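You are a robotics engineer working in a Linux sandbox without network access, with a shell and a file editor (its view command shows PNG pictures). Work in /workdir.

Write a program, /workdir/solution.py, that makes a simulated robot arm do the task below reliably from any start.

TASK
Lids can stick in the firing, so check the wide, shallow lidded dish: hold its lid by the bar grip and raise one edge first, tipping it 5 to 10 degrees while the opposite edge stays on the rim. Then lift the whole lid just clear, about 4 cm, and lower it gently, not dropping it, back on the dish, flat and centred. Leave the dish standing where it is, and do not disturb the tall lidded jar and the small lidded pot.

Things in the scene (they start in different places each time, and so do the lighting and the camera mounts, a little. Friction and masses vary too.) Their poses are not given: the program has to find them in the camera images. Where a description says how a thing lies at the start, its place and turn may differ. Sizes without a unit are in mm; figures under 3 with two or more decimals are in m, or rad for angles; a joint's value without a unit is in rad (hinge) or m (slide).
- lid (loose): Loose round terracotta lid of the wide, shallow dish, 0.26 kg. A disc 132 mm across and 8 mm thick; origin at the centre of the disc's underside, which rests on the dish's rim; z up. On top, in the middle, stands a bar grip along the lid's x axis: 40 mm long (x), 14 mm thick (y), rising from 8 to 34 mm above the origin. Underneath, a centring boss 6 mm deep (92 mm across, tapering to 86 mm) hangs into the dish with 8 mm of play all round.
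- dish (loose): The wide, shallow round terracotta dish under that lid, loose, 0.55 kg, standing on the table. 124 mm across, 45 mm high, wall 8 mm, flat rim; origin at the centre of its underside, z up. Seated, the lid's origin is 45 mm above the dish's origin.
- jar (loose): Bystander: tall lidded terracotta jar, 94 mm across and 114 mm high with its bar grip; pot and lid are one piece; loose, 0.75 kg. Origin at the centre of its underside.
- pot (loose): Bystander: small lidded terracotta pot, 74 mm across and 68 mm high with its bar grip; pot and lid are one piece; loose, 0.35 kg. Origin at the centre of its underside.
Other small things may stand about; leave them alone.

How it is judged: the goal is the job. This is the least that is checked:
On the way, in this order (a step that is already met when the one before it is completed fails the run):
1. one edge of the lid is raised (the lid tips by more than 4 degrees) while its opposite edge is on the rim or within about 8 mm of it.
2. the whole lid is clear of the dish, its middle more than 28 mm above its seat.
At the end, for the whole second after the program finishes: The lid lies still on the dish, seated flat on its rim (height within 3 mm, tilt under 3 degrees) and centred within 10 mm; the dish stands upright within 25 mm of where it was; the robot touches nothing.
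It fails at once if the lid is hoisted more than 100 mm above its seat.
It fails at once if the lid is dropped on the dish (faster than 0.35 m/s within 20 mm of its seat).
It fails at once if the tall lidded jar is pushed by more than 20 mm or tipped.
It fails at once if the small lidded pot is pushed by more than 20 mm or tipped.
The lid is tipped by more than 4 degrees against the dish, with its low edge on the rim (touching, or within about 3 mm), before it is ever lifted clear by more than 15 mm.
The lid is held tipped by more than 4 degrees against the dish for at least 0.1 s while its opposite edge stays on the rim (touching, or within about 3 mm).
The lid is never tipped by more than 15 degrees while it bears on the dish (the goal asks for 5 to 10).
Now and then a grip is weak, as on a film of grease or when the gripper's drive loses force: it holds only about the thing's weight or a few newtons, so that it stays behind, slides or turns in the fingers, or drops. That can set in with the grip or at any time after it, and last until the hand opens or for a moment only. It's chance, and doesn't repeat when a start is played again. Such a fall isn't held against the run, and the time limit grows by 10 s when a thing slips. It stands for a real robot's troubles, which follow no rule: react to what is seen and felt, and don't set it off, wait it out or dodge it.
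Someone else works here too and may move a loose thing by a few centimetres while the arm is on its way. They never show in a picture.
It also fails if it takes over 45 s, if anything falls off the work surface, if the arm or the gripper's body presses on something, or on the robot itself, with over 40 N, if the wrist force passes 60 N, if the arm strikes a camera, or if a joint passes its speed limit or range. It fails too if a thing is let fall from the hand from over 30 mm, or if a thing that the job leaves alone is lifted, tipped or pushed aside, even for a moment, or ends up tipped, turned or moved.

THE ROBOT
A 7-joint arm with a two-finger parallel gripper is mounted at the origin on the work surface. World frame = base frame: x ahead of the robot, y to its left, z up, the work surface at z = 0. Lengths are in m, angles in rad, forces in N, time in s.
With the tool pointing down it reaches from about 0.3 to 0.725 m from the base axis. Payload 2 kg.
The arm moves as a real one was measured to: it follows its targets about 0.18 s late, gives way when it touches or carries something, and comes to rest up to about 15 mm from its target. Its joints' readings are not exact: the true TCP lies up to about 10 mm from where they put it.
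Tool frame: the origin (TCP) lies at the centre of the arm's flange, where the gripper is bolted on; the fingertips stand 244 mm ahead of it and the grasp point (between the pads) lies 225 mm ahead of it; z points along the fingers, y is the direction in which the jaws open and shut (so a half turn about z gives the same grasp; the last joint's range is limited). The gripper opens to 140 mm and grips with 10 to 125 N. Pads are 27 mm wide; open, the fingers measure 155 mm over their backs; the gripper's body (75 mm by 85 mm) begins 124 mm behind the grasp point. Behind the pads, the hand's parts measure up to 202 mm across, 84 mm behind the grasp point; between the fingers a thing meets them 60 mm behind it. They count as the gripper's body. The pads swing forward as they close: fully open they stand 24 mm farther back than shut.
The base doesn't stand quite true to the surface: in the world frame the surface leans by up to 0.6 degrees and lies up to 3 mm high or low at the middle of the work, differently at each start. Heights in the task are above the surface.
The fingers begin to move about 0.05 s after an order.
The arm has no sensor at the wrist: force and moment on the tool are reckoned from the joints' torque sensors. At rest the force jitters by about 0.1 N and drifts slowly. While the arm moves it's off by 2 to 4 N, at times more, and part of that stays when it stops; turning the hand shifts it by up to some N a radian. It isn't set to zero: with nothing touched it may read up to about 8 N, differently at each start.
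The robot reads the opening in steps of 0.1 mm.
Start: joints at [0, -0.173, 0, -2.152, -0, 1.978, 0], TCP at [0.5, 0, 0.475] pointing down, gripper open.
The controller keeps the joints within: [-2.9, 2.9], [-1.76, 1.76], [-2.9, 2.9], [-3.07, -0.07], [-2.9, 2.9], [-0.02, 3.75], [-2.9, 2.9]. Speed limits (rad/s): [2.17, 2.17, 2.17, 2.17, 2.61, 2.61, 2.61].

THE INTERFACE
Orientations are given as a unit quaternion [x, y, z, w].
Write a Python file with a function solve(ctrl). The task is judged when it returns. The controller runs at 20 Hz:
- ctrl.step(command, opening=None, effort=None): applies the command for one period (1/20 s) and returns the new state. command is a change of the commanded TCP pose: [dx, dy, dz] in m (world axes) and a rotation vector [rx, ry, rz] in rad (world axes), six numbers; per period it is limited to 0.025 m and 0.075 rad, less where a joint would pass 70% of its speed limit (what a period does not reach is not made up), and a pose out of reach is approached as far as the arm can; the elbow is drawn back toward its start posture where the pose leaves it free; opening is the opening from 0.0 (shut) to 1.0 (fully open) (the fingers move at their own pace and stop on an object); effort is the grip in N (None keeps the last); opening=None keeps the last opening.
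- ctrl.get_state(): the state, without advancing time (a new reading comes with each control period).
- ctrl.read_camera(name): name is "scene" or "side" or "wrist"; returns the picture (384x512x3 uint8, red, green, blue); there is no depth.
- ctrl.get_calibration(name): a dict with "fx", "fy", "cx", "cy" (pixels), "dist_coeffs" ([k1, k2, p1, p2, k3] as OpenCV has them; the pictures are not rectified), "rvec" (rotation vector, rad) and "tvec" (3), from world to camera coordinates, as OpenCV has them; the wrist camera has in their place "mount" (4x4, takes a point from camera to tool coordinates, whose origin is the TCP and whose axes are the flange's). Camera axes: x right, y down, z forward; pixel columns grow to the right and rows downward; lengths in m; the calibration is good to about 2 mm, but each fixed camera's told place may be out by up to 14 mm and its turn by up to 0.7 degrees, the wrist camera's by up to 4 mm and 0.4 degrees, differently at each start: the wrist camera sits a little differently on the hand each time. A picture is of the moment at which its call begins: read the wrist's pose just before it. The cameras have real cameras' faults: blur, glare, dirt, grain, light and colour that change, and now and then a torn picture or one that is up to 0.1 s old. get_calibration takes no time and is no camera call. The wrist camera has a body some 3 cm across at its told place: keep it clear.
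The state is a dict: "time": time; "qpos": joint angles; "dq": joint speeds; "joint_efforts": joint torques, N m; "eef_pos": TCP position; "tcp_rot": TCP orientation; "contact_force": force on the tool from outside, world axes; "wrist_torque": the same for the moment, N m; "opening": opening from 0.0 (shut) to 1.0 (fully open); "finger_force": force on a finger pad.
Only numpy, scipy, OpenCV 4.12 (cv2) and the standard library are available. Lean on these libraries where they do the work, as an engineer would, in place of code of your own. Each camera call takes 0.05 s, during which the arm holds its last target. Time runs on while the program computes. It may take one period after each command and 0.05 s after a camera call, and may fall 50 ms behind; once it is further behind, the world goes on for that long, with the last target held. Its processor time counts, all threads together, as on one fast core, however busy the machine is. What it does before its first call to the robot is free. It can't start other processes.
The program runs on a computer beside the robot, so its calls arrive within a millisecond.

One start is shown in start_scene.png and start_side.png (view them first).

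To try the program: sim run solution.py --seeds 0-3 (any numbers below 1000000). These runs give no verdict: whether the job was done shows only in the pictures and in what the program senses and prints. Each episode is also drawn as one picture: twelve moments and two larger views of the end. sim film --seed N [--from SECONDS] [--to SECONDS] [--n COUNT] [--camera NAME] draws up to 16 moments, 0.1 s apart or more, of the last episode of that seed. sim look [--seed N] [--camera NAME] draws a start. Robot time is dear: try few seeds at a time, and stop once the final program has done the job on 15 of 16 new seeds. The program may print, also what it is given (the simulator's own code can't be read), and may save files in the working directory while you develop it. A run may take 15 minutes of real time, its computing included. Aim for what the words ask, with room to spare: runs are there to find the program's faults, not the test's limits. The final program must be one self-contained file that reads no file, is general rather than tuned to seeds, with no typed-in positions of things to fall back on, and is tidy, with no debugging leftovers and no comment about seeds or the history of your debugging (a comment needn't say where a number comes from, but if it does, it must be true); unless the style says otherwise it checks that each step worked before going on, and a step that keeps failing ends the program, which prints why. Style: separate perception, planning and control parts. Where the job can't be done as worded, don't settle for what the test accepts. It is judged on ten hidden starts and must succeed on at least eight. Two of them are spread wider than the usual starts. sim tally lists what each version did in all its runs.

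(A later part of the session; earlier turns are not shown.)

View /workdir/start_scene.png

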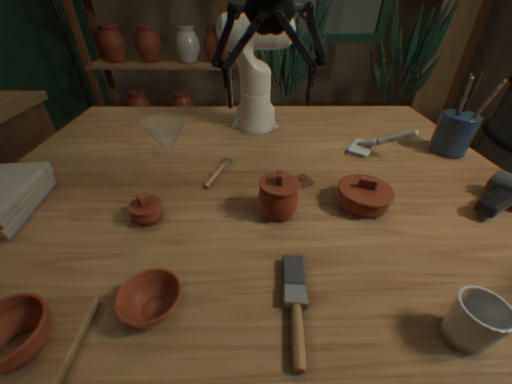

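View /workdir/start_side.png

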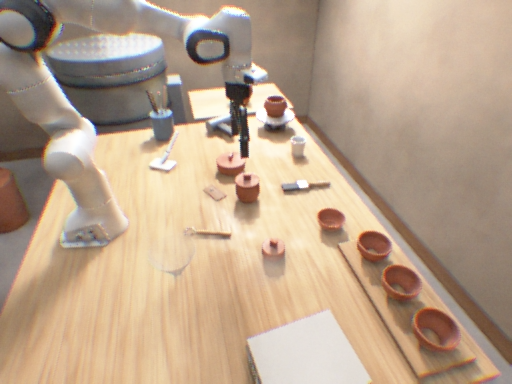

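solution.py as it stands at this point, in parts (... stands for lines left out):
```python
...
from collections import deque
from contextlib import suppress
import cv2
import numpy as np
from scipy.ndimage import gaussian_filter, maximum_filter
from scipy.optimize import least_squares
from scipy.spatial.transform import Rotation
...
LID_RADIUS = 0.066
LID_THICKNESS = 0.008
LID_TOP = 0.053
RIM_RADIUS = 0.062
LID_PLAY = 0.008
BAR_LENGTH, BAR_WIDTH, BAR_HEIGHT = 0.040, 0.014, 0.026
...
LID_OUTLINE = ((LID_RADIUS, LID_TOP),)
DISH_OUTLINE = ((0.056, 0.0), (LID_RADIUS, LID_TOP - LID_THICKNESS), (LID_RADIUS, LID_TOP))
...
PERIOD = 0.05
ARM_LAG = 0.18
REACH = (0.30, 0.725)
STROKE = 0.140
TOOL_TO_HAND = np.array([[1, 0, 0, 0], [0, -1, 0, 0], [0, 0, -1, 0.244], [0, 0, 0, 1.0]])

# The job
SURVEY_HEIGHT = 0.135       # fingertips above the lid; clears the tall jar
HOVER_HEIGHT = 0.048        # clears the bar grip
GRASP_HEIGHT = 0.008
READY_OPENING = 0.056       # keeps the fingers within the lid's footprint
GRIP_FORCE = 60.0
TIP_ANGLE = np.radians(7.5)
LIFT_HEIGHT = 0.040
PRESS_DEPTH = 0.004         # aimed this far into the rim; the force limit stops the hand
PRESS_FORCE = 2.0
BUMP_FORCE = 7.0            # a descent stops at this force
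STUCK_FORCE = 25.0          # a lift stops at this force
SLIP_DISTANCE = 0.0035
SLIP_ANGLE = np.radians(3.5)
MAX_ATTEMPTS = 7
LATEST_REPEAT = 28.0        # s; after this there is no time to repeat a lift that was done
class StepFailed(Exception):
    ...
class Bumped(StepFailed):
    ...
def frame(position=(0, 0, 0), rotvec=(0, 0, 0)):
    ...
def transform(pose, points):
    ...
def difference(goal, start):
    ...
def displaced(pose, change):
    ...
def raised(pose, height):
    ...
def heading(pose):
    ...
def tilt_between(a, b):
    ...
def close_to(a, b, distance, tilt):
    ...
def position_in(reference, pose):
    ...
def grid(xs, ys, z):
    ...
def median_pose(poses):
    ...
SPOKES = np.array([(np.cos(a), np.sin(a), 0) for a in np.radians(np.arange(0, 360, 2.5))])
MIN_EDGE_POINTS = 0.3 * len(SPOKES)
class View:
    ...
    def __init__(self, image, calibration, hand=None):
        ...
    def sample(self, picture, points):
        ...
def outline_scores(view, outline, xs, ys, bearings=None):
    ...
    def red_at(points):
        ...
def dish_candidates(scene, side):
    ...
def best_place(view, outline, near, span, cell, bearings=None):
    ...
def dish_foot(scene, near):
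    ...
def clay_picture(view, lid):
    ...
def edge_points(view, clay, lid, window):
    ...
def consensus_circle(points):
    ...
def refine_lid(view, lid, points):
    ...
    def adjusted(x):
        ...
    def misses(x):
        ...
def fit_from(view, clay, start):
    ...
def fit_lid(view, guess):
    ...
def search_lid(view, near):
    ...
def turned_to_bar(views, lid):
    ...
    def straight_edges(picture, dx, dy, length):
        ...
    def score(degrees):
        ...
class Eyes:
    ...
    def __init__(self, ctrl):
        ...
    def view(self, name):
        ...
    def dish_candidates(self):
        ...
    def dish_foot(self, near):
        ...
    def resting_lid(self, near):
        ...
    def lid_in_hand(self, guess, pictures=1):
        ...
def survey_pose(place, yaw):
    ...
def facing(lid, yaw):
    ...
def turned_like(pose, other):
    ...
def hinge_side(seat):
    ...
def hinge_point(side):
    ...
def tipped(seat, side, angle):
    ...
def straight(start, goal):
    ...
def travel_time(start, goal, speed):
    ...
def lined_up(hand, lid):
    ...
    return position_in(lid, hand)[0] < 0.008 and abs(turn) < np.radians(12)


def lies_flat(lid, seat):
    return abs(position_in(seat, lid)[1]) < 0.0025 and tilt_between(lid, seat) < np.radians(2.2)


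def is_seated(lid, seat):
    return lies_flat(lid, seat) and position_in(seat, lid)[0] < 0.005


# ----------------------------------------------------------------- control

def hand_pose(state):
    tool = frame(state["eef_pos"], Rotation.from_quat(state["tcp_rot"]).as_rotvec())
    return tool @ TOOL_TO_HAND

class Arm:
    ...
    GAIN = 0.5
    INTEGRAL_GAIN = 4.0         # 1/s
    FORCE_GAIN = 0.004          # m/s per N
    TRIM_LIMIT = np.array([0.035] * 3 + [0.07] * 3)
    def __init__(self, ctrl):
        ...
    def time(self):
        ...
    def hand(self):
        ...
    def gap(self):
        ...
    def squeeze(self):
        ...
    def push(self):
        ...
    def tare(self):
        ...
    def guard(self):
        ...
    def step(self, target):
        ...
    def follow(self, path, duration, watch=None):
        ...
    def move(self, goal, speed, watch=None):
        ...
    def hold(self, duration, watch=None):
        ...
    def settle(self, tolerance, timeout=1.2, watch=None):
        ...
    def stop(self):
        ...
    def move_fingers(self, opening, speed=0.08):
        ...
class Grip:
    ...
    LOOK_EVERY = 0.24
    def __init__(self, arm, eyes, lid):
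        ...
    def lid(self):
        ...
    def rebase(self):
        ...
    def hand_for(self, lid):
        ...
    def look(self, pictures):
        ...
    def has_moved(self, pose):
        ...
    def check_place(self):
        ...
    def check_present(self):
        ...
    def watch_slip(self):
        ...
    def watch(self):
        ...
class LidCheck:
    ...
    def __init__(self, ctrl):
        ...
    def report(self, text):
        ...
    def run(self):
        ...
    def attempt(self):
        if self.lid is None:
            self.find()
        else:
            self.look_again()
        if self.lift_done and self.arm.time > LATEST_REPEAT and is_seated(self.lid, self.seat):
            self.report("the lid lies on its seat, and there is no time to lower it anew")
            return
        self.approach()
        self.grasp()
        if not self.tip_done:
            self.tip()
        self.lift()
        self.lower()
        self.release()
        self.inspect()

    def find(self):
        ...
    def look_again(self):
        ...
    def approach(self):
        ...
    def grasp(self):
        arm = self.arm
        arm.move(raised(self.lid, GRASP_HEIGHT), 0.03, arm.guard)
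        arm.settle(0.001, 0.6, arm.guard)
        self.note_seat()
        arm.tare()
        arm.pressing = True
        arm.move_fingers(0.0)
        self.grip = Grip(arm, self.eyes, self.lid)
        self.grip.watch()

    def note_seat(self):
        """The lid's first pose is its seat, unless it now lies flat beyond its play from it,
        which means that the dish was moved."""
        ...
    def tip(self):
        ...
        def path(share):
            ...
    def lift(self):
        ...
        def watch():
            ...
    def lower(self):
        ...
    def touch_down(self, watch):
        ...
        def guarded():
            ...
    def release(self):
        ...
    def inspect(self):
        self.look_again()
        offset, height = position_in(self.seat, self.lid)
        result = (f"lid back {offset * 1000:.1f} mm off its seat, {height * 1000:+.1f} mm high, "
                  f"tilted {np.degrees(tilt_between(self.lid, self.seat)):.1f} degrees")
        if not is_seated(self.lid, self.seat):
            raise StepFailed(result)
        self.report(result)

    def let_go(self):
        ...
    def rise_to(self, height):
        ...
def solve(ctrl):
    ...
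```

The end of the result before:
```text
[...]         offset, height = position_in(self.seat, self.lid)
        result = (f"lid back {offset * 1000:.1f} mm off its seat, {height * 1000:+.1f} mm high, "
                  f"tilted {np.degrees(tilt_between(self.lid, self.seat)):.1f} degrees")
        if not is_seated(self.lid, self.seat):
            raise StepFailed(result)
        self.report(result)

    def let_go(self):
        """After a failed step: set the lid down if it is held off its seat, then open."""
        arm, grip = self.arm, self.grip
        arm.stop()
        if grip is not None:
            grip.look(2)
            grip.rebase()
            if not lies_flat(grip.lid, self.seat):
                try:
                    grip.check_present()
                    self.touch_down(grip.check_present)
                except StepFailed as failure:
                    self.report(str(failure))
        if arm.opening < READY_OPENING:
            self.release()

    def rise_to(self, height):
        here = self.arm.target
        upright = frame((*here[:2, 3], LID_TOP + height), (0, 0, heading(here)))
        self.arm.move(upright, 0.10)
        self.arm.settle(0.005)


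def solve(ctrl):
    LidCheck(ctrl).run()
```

```bash
cd /workdir; python3 - <<'E'
s=open('solution.py').read()
def rep(a,b):
    global s
    assert s.count(a)==1,a
    s=s.replace(a,b)
rep("GRASP_HEIGHT = 0.008","GRASP_HEIGHT = 0.009")
rep("""        self.grip = Grip(arm, self.eyes, self.lid)
        self.grip.watch()
""","""        grip = Grip(arm, self.eyes, self.lid)
        if position_in(self.lid, grip.lid)[0] > LID_PLAY + 0.003:
            raise StepFailed("the lid was moved as the fingers closed")
        self.grip = grip
        grip.watch()
""")
rep("""        if self.lift_done and self.arm.time > LATEST_REPEAT and is_seated(self.lid, self.seat):
            self.report("the lid lies on its seat, and there is no time to lower it anew")
            return
""","""        if self.lift_done and self.arm.time > LATEST_REPEAT:
            offset, height = position_in(self.seat, self.lid)
            if offset < LID_PLAY and height < 0.003:
                self.report(f"no time to lower the lid anew; it lies {offset * 1000:.1f} mm "
                            "off its seat, with its boss in the dish")
                return
""")
rep("""

def is_seated(lid, seat):
    return lies_flat(lid, seat) and position_in(seat, lid)[0] < 0.005
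""","")
rep("if not is_seated(self.lid, self.seat):","if offset > 0.005 or not lies_flat(self.lid, self.seat):")
open('solution.py','w').write(s)
E
sed -n 268,470p solution.py; sim run solution.py --seeds 100-107
```

```text
    points = edge_points(view, clay, start, 0.016)
    if len(points) < MIN_EDGE_POINTS:
        return start, 0
    centre, radius = consensus_circle(points)
    lid = start.copy()
    lid[:3, 3] = view.eye + (transform(start, np.r_[centre, 0]) - view.eye) * LID_RADIUS / radius
    for _ in range(2):
        points = edge_points(view, clay, lid, 0.002)
        if len(points) < MIN_EDGE_POINTS:
            return start, 0
        lid, covered = refine_lid(view, lid, points)
    # A round thing of another size is fitted at a wrong height.
    return lid, covered if abs(position_in(start, lid)[1]) < 0.022 else 0


def fit_lid(view, guess):
    """The lid's pose, fitted to its edge near a guess, or None. The heading is the guess's.

    If the fit does not confirm the guess, other tilts are tried as well.
    """
    clay = clay_picture(view, guess)
    lid, covered = fit_from(view, clay, guess)
    if covered < 1.5 * MIN_EDGE_POINTS or not close_to(lid, guess, 0.002, np.radians(2)):
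        tilts = 0.09 * np.array([(1, 0, 0), (-1, 0, 0), (0, 1, 0), (0, -1, 0)])
        others = [fit_from(view, clay, guess @ frame(rotvec=tilt)) for tilt in tilts]
        lid, covered = max([(lid, covered), *others], key=lambda fit: fit[1])
    return lid if covered >= MIN_EDGE_POINTS else None


def search_lid(view, near):
    """The pose of the lid lying on the dish within some centimetres of a place, or None."""
    place = best_place(view, LID_OUTLINE, near, 0.08, 0.003)
    return fit_lid(view, frame((*place, LID_TOP)))


def turned_to_bar(views, lid):
    """The lid pose turned so that x lies along the bar grip, or None if no bar stands out."""
    cell, middle = 0.0004, 80
    steps = np.arange(-middle, middle + 1) * cell
    points = transform(lid, grid(steps, steps, BAR_HEIGHT))
    greys = [view.sample(np.log(cv2.GaussianBlur(view.image.sum(2), (0, 0), 0.7) + 10), points)
             for view in views]
    patch = np.nan_to_num(np.median(greys, axis=0))
    half_length, half_width = round(BAR_LENGTH / 2 / cell), round(BAR_WIDTH / 2 / cell)
    centre = np.arange(middle - 6, middle + 7)

    def straight_edges(picture, dx, dy, length):
        slope = cv2.Sobel(picture, cv2.CV_32F, dx, dy)
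        slope = cv2.blur(slope, (1, length) if dx else (length, 1))
        return np.sqrt(cv2.GaussianBlur(np.abs(slope), (0, 0), 1.2))

    def score(degrees):
        turn = cv2.getRotationMatrix2D((middle, middle), -float(degrees), 1)
        turned = cv2.warpAffine(patch, turn, patch.shape)
        sides = straight_edges(turned, 1, 0, 2 * half_length - 9)
        ends = straight_edges(turned, 0, 1, 2 * half_width - 5)
        return np.max(sum(2 * sides[np.ix_(centre, centre + sign * half_width)]
                          + ends[np.ix_(centre + sign * half_length, centre)] for sign in (-1, 1)))

    angles = np.arange(0, 180, 2)
    scores = np.array([score(angle) for angle in angles])
    if scores.max() < 1.3 * np.median(scores):
        return None
    return lid @ frame(rotvec=(0, 0, np.radians(angles[scores.argmax()])))


class Eyes:
    """Takes pictures and turns them into places and poses."""

    def __init__(self, ctrl):
        self.ctrl = ctrl

    def view(self, name):
        hand = hand_pose(self.ctrl.get_state()) if name == "wrist" else None
        return View(self.ctrl.read_camera(name), self.ctrl.get_calibration(name), hand)

    def dish_candidates(self):
        return dish_candidates(self.view("scene"), self.view("side"))

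    def dish_foot(self, near):
        return np.median([dish_foot(self.view("scene"), near) for _ in range(3)], axis=0)

    def resting_lid(self, near):
        """The pose of the lid on the dish near a place, from three agreeing pictures."""
        views, lids = [], []
        for _ in range(6):
            view = self.view("wrist")
            lid = fit_lid(view, lids[-1]) if lids else None
            lid = search_lid(view, near) if lid is None else lid
            if lid is None:
                continue
            if lids and position_in(lids[-1], lid)[0] > 0.005:
                views, lids = [], []
            views.append(view)
            lids.append(lid)
            if len(lids) == 3:
                lid = turned_to_bar(views, median_pose(lids))
                if lid is None:
                    raise StepFailed("no bar grip is to be seen on the lid")
                return lid
        raise StepFailed("the wrist camera does not see the lid")

    def lid_in_hand(self, guess, pictures=1):
        """The lid's pose relative to the hand, found near a guess, or None."""
        poses = []
        for _ in range(pictures):
            view = self.view("wrist")
            lid = fit_lid(view, view.hand @ guess)
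            if lid is not None:
                poses.append(np.linalg.inv(view.hand) @ lid)
        return median_pose(poses) if poses else None


# ---------------------------------------------------------------- planning

def survey_pose(place, yaw):
    return frame((*place, LID_TOP + SURVEY_HEIGHT), (0, 0, yaw))


def facing(lid, yaw):
    """Of the two half-turn twins of a lid pose, the one that heads nearer to yaw."""
    return lid if np.cos(heading(lid) - yaw) >= 0 else lid @ frame(rotvec=(0, 0, np.pi))


def turned_like(pose, other):
    """The pose turned about its own z axis to the heading of another."""
    return pose @ frame(rotvec=(0, 0, heading(np.linalg.inv(pose) @ other)))


def hinge_side(seat):
    """Side (+1 or -1 along y) of the low edge: the one that leans the wrist to mid reach."""
    outward = seat[:2, 1] @ seat[:2, 3] > 0
    far = np.linalg.norm(seat[:2, 3]) > np.mean(REACH)
    return 1 if outward != far else -1


def hinge_point(side):
    """Where the tipped lid bears on the rim, in the lid's frame."""
    return np.array([0, side * RIM_RADIUS, -LID_THICKNESS])


def tipped(seat, side, angle):
    """The lid tipped about the hinge, which runs parallel to the bar so that the pads
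    bear the moment on their faces, not by friction."""
    hinge = hinge_point(side)
    return seat @ frame(hinge) @ frame(rotvec=(-side * angle, 0, 0)) @ frame(-hinge)


def straight(start, goal):
    change = difference(goal, start)
    return lambda share: displaced(start, share * change)


def travel_time(start, goal, speed):
    """Time for a move; leaning the hand makes it sway, and so is done slowly."""
    change = difference(goal, start)
    way = max(np.linalg.norm(change[:3]), 0.45 * np.linalg.norm(change[3:5]))
    return 0.3 + max(way / speed, abs(change[5]) / 0.9)


def lined_up(hand, lid):
    """Whether the ready fingers would straddle the bar if the hand went straight down."""
    turn = heading(np.linalg.inv(lid) @ hand)
    return position_in(lid, hand)[0] < 0.008 and abs(turn) < np.radians(12)


def lies_flat(lid, seat):
    return abs(position_in(seat, lid)[1]) < 0.0025 and tilt_between(lid, seat) < np.radians(2.2)


# ----------------------------------------------------------------- control

def hand_pose(state):
    tool = frame(state["eef_pos"], Rotation.from_quat(state["tcp_rot"]).as_rotvec())
    return tool @ TOOL_TO_HAND


class Arm:
    """Servos the fingertips to a target, making up for the friction in the joints."""

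    GAIN = 0.5
    INTEGRAL_GAIN = 4.0         # 1/s
    FORCE_GAIN = 0.004          # m/s per N
    TRIM_LIMIT = np.array([0.035] * 3 + [0.07] * 3)

    def __init__(self, ctrl):
        self.ctrl = ctrl
        self.stop()
        self.command = self.target @ np.linalg.inv(TOOL_TO_HAND)
        self.trim = np.zeros(6)
        self.opening = STROKE
        self.free_force = 0.0
        self.pressing = False

    @property
    def time(self):
        return self.ctrl.get_state()["time"]

    @property
    def hand(self):
        return hand_pose(self.ctrl.get_state())

    @property
seed 100: ran (25.21 s, 0.56 s of it while the program computed)
  peaks (forces smoothed over 0.04 s; joint_speed as a share of its limit): {'wrist_N': 3.82, 'joint_speed': 0.46}
  printed:
      2.7 s  lid found at [ 0.573 -0.208  0.054]
     13.3 s  lid tipped 7.7 degrees, low edge -0.3 mm from the rim
     17.1 s  lid lifted 40 mm
     22.2 s  lid back 2.0 mm off its seat, -0.1 mm high, tilted 0.1 degrees
     22.2 s  done
seed 101: ran (24.71 s, 0.76 s of it while the program computed)
  peaks (forces smoothed over 0.04 s; joint_speed as a share of its limit): {'wrist_N': 3.98, 'joint_speed': 0.37}
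  printed:
      3.1 s  lid found at [ 0.595 -0.357  0.056]
     12.7 s  lid tipped 7.3 degrees, low edge +0.3 mm from the rim
     16.5 s  lid lifted 40 mm
     21.7 s  lid back 2.2 mm off its seat, +0.1 mm high, tilted 0.2 degrees
     21.7 s  done
seed 102: ran (22.5 s, 0.75 s of it while the program computed)
  peaks (forces smoothed over 0.04 s; joint_speed as a share of its limit): {'wrist_N': 5.02, 'joint_speed': 0.22}
  printed:
      1.8 s  lid found at [0.469 0.17  0.049]
     10.9 s  lid tipped 7.1 degrees, low edge +0.0 mm from the rim
     14.8 s  lid lifted 40 mm
     19.4 s  lid back 1.2 mm off its seat, -0.2 mm high, tilted 0.2 degrees
     19.4 s  done
seed 103: ran (25.03 s, 0.93 s of it while the program computed)
  peaks (forces smoothed over 0.04 s; joint_speed as a share of its limit): {'wrist_N': 4.66, 'joint_speed': 0.23}
  printed:
      3.1 s  lid found at [ 0.479 -0.354  0.05 ]
     13.1 s  lid tipped 7.1 degrees, low edge +0.7 mm from the rim
     16.9 s  lid lifted 40 mm
     21.9 s  lid back 1.5 mm off its seat, +0.1 mm high, tilted 0.1 degrees
     21.9 s  done
seed 104: ran (23.25 s, 0.65 s of it while the program computed)
  peaks (forces smoothed over 0.04 s; joint_speed as a share of its limit): {'wrist_N': 5.64, 'joint_speed': 0.38}
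  printed:
      2.1 s  lid found at [0.544 0.102 0.055]
     11.3 s  lid tipped 7.0 degrees, low edge -0.5 mm from the rim
     15.2 s  lid lifted 40 mm
     20.2 s  lid back 1.1 mm off its seat, -0.1 mm high, tilted 0.1 degrees
     20.2 s  done
seed 105: ran (26.14 s, 0.99 s of it while the program computed)
  peaks (forces smoothed over 0.04 s; joint_speed as a share of its limit): {'wrist_N': 6.55, 'joint_speed': 0.46}
  printed:
      3.1 s  lid found at [0.569 0.321 0.059]
     14.2 s  lid tipped 6.9 degrees, low edge -0.2 mm from the rim
     18.0 s  lid lifted 40 mm
     23.1 s  lid back 2.2 mm off its seat, +0.0 mm high, tilted 0.1 degrees
     23.1 s  done
seed 106: ran (23.26 s, 0.41 s of it while the program computed)
  peaks (forces smoothed over 0.04 s; joint_speed as a share of its limit): {'wrist_N': 5.14, 'joint_speed': 0.23}
  printed:
      2.8 s  lid found at [ 0.522 -0.27   0.054]
     11.8 s  lid tipped 7.2 degrees, low edge +0.3 mm from the rim
     15.6 s  lid lifted 40 mm
     20.2 s  lid back 1.2 mm off its seat, +0.0 mm high, tilted 0.2 degrees
     20.2 s  done
seed 107: ran (24.07 s, 0.68 s of it while the program computed)
  peaks (forces smoothed over 0.04 s; joint_speed as a share of its limit): {'wrist_N': 4.67, 'joint_speed': 0.42}
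  printed:
      2.8 s  lid found at [ 0.505 -0.261  0.053]
     12.2 s  lid tipped 7.1 degrees, low edge -1.1 mm from the rim
     16.0 s  lid lifted 40 mm
     21.0 s  lid back 1.9 mm off its seat, +0.1 mm high, tilted 0.2 degrees
     21.0 s  done
seed 100 drawn, picture: /workdir/pics/film_45_100.png
seed 101 drawn, picture: /workdir/pics/film_45_101.png
seed 102 drawn, picture: /workdir/pics/film_45_102.png
seed 103 drawn, picture: /workdir/pics/film_45_103.png
seed 104 drawn, picture: /workdir/pics/film_45_104.png
seed 105 drawn, picture: /workdir/pics/film_45_105.png
seed 106 drawn, picture: /workdir/pics/film_45_106.png
seed 107 drawn, picture: /workdir/pics/film_45_107.png
8 run
```

```bash
cd /workdir; sim run solution.py --seeds 108-115
```

View /workdir/pics/film_45_105.png

```text
seed 108: ran (22.78 s, 0.68 s of it while the program computed)
  peaks (forces smoothed over 0.04 s; joint_speed as a share of its limit): {'wrist_N': 5.46, 'joint_speed': 0.42}
  printed:
      2.1 s  lid found at [ 0.442 -0.25   0.052]
     11.9 s  lid tipped 7.0 degrees, low edge -1.2 mm from the rim
     15.7 s  lid lifted 40 mm
     19.7 s  lid back 0.5 mm off its seat, +0.1 mm high, tilted 0.1 degrees
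     19.7 s  done
seed 109: ran (24.21 s, 1.06 s of it while the program computed)
  peaks (forces smoothed over 0.04 s; joint_speed as a share of its limit): {'wrist_N': 5.05, 'joint_speed': 0.34}
  printed:
      2.8 s  lid found at [ 0.577 -0.261  0.061]
     12.3 s  lid tipped 7.0 degrees, low edge -0.6 mm from the rim
     16.1 s  lid lifted 40 mm
     21.2 s  lid back 1.7 mm off its seat, -0.1 mm high, tilted 0.1 degrees
     21.2 s  done
seed 110: ran (30.72 s, 0.92 s of it while the program computed)
  peaks (forces smoothed over 0.04 s; joint_speed as a share of its limit): {'wrist_N': 5.11, 'joint_speed': 0.45}
  printed:
      3.0 s  lid found at [ 0.608 -0.352  0.059]
     13.2 s  lid tipped 7.2 degrees, low edge -0.7 mm from the rim
     13.2 s  failed: the grip has weakened to 23 N
     23.0 s  lid lifted 41 mm
     27.7 s  lid back 1.5 mm off its seat, +0.0 mm high, tilted 0.1 degrees
     27.7 s  done
seed 111: ran (24.92 s, 0.77 s of it while the program computed)
  peaks (forces smoothed over 0.04 s; joint_speed as a share of its limit): {'wrist_N': 4.24, 'joint_speed': 0.43}
  printed:
      3.2 s  lid found at [ 0.602 -0.393  0.058]
     13.0 s  lid tipped 7.1 degrees, low edge -1.4 mm from the rim
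     16.8 s  lid lifted 40 mm
     21.9 s  lid back 2.1 mm off its seat, +0.0 mm high, tilted 0.1 degrees
     21.9 s  done
seed 112: ran (23.2 s, 0.95 s of it while the program computed)
  peaks (forces smoothed over 0.04 s; joint_speed as a share of its limit): {'wrist_N': 4.97, 'joint_speed': 0.44}
  printed:
      1.5 s  lid found at [0.459 0.073 0.05 ]
     11.2 s  lid tipped 6.9 degrees, low edge -0.7 mm from the rim
     15.0 s  lid lifted 40 mm
     20.1 s  lid back 1.8 mm off its seat, -0.0 mm high, tilted 0.1 degrees
     20.1 s  done
seed 113: ran (24.5 s, 0.75 s of it while the program computed)
  peaks (forces smoothed over 0.04 s; joint_speed as a share of its limit): {'wrist_N': 3.68, 'joint_speed': 0.23}
  printed:
      3.3 s  lid found at [0.529 0.365 0.059]
     12.6 s  lid tipped 6.9 degrees, low edge -1.0 mm from the rim
     16.4 s  lid lifted 40 mm
     21.4 s  lid back 2.0 mm off its seat, +0.0 mm high, tilted 0.1 degrees
     21.4 s  done
seed 114: ran (24.45 s, 0.75 s of it while the program computed)
  peaks (forces smoothed over 0.04 s; joint_speed as a share of its limit): {'wrist_N': 5.43, 'joint_speed': 0.31}
  printed:
      2.9 s  lid found at [0.602 0.241 0.049]
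     12.4 s  lid tipped 7.4 degrees, low edge -0.6 mm from the rim
     16.2 s  lid lifted 40 mm
     21.4 s  lid back 2.1 mm off its seat, +0.0 mm high, tilted 0.1 degrees
     21.4 s  done
seed 115: ran (23.02 s, 0.72 s of it while the program computed)
  peaks (forces smoothed over 0.04 s; joint_speed as a share of its limit): {'wrist_N': 6.27, 'joint_speed': 0.22}
  printed:
      1.7 s  lid found at [0.482 0.165 0.048]
     11.0 s  lid tipped 6.7 degrees, low edge -1.3 mm from the rim
     14.8 s  lid lifted 40 mm
     19.9 s  lid back 1.2 mm off its seat, +0.1 mm high, tilted 0.3 degrees
     19.9 s  done
seed 108 drawn, picture: /workdir/pics/film_53_108.png
seed 109 drawn, picture: /workdir/pics/film_53_109.png
seed 110 drawn, picture: /workdir/pics/film_53_110.png
seed 111 drawn, picture: /workdir/pics/film_53_111.png
seed 112 drawn, picture: /workdir/pics/film_53_112.png
seed 113 drawn, picture: /workdir/pics/film_53_113.png
seed 114 drawn, picture: /workdir/pics/film_53_114.png
seed 115 drawn, picture: /workdir/pics/film_53_115.png
8 run
```

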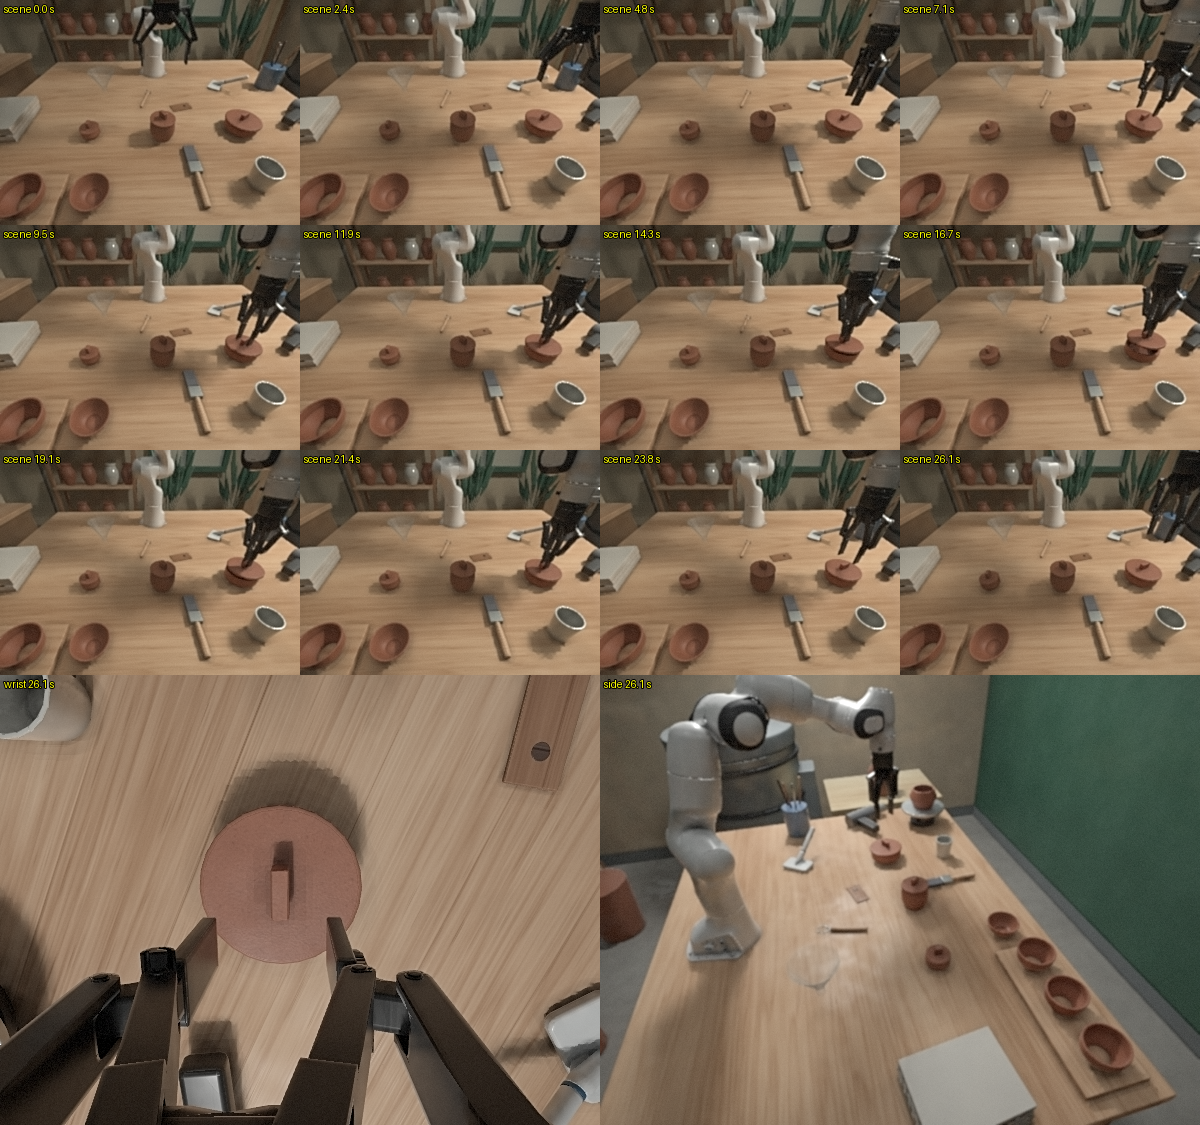

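```bash
cd /workdir; python3 -c "
import cv2,numpy as np,glob
T=[]
for s in range(100,116):
  im=cv2.imread(glob.glob(f'pics/film_*_{s}.png')[0])
  w=cv2.resize(im[675:,:600],(300,225));a=im[:225,:300];b=im[450:675,900:1200]
  cv2.putText(w,str(s),(240,20),0,.7,(255,255,255),2);T.append(np.hstack([a,b,w]))
cv2.imwrite('m0.png',np.vstack([np.hstack(T[i:i+2]) for i in range(0,16,2)]))
"; sim tally solution.py; sim tally | tail -30; awk 'length>100' solution.py; grep -n -i "seed\|open(\|pickle" solution.py
```

View /workdir/m0.png

```text
versions 1-5: 18 runs
version 6, dev.py: 8 runs, on seeds 20-27; peak wrist force 6 N, highest fall 0 mm, largest shift of a thing to be left alone 0 mm
version 7, devA.py: 1 runs, on seeds 30; peak wrist force 5 N, highest fall 0 mm, largest shift of a thing to be left alone 0 mm
version 8, devB.py: 1 runs, on seeds 31; peak wrist force 7 N, highest fall 0 mm, largest shift of a thing to be left alone 0 mm
version 9, devC.py: 1 runs, on seeds 32; peak wrist force 8 N, highest fall 0 mm, largest shift of a thing to be left alone 0 mm
version 10, devD.py: 1 runs, on seeds 33; peak wrist force 12 N, highest fall 2 mm, largest shift of a thing to be left alone 0 mm
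version 11, devE.py: 1 runs, on seeds 34; peak wrist force 5 N, highest fall 28 mm, largest shift of a thing to be left alone 1 mm
version 12, devB.py: 1 runs, on seeds 35; peak wrist force 9 N, highest fall 0 mm, largest shift of a thing to be left alone 0 mm
version 13, devC.py: 1 runs, on seeds 32; peak wrist force 6 N, highest fall 16 mm, largest shift of a thing to be left alone 1 mm
version 14, devD.py: 1 runs, on seeds 33; peak wrist force 10 N, highest fall 1 mm, largest shift of a thing to be left alone 0 mm
version 15, devA.py: 1 runs, on seeds 36; peak wrist force 5 N, highest fall 0 mm, largest shift of a thing to be left alone 0 mm
version 16, devC.py: 2 runs, on seeds 32,37; peak wrist force 6 N, highest fall 0 mm, largest shift of a thing to be left alone 0 mm
version 17, solution.py as it stands: 16 runs, on seeds 100-115; peak wrist force 6 N, highest fall 0 mm, largest shift of a thing to be left alone 1 mm
versions 1-5: 18 runs
version 6, dev.py: 8 runs, on seeds 20-27; peak wrist force 6 N, highest fall 0 mm, largest shift of a thing to be left alone 0 mm
version 7, devA.py: 1 runs, on seeds 30; peak wrist force 5 N, highest fall 0 mm, largest shift of a thing to be left alone 0 mm
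version 8, devB.py: 1 runs, on seeds 31; peak wrist force 7 N, highest fall 0 mm, largest shift of a thing to be left alone 0 mm
version 9, devC.py: 1 runs, on seeds 32; peak wrist force 8 N, highest fall 0 mm, largest shift of a thing to be left alone 0 mm
version 10, devD.py: 1 runs, on seeds 33; peak wrist force 12 N, highest fall 2 mm, largest shift of a thing to be left alone 0 mm
version 11, devE.py: 1 runs, on seeds 34; peak wrist force 5 N, highest fall 28 mm, largest shift of a thing to be left alone 1 mm
version 12, devB.py: 1 runs, on seeds 35; peak wrist force 9 N, highest fall 0 mm, largest shift of a thing to be left alone 0 mm
version 13, devC.py: 1 runs, on seeds 32; peak wrist force 6 N, highest fall 16 mm, largest shift of a thing to be left alone 1 mm
version 14, devD.py: 1 runs, on seeds 33; peak wrist force 10 N, highest fall 1 mm, largest shift of a thing to be left alone 0 mm
version 15, devA.py: 1 runs, on seeds 36; peak wrist force 5 N, highest fall 0 mm, largest shift of a thing to be left alone 0 mm
version 16, devC.py: 2 runs, on seeds 32,37; peak wrist force 6 N, highest fall 0 mm, largest shift of a thing to be left alone 0 mm
version 17, solution.py as it stands: 16 runs, on seeds 100-115; peak wrist force 6 N, highest fall 0 mm, largest shift of a thing to be left alone 1 mm
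```

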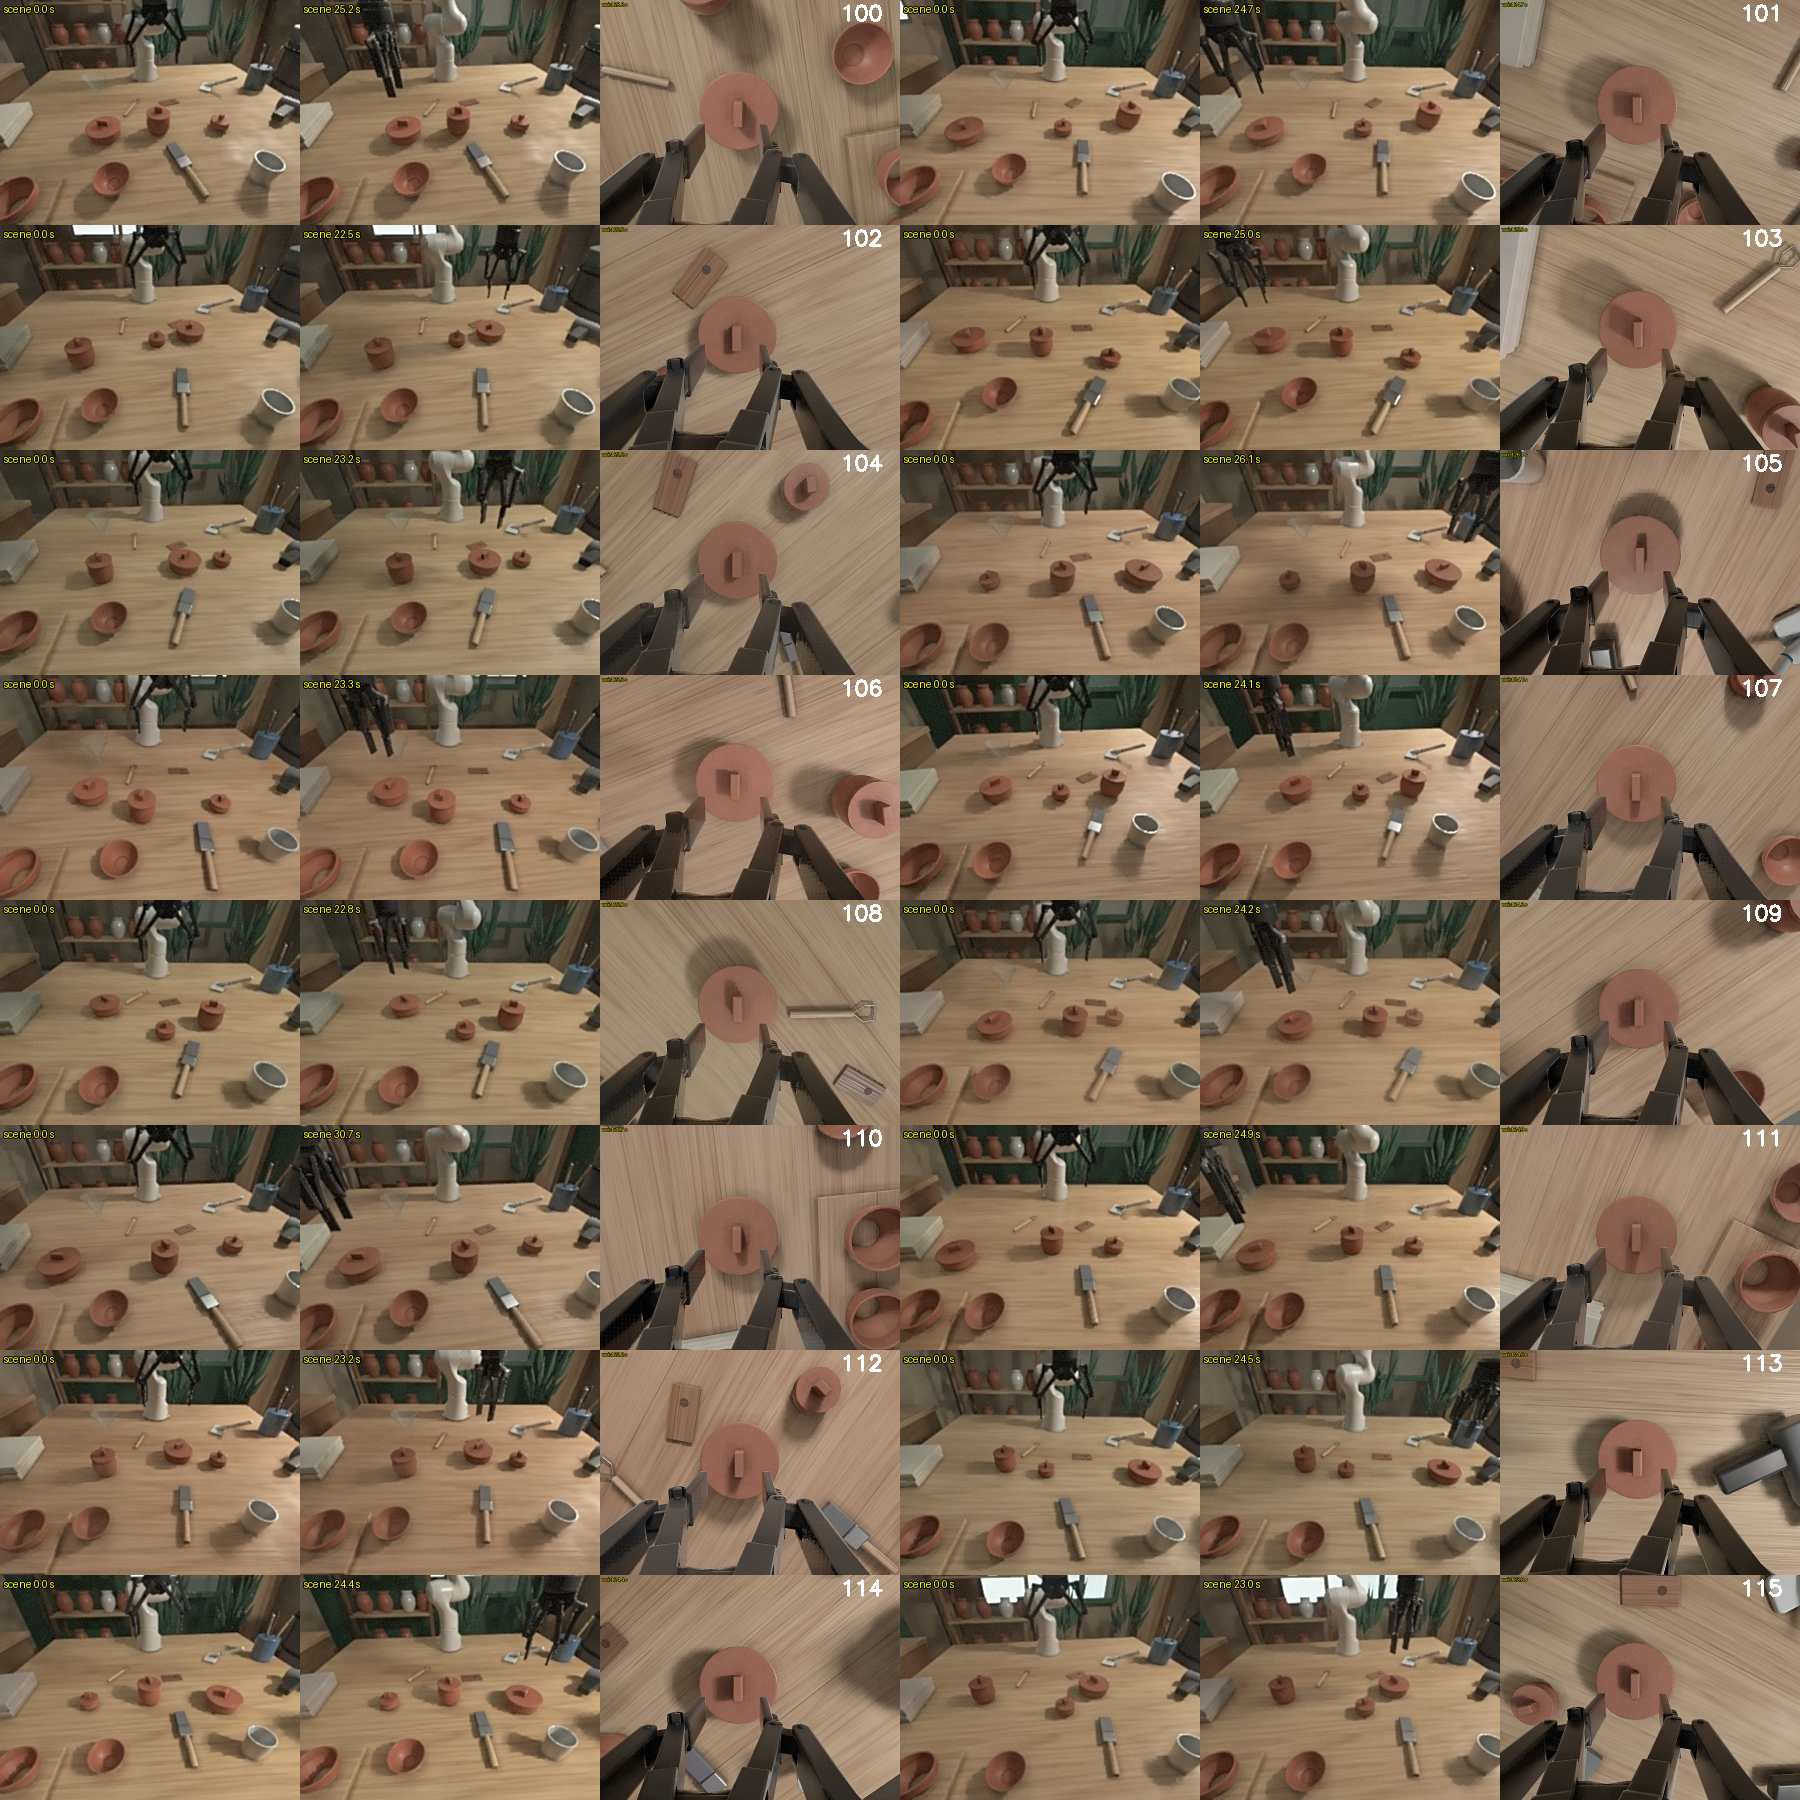

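```bash
cd /workdir; mkdir -p dev; for f in *.py m0.png m1.png; do [ $f = solution.py ] || mv $f dev/; done; rm -rf data __pycache__; ls; sim tally solution.py | tail -1
```

```text
dev
pics
solution.py
start_scene.png
start_side.png
version 17, solution.py as it stands: 16 runs, on seeds 100-115; peak wrist force 6 N, highest fall 0 mm, largest shift of a thing to be left alone 1 mm
```

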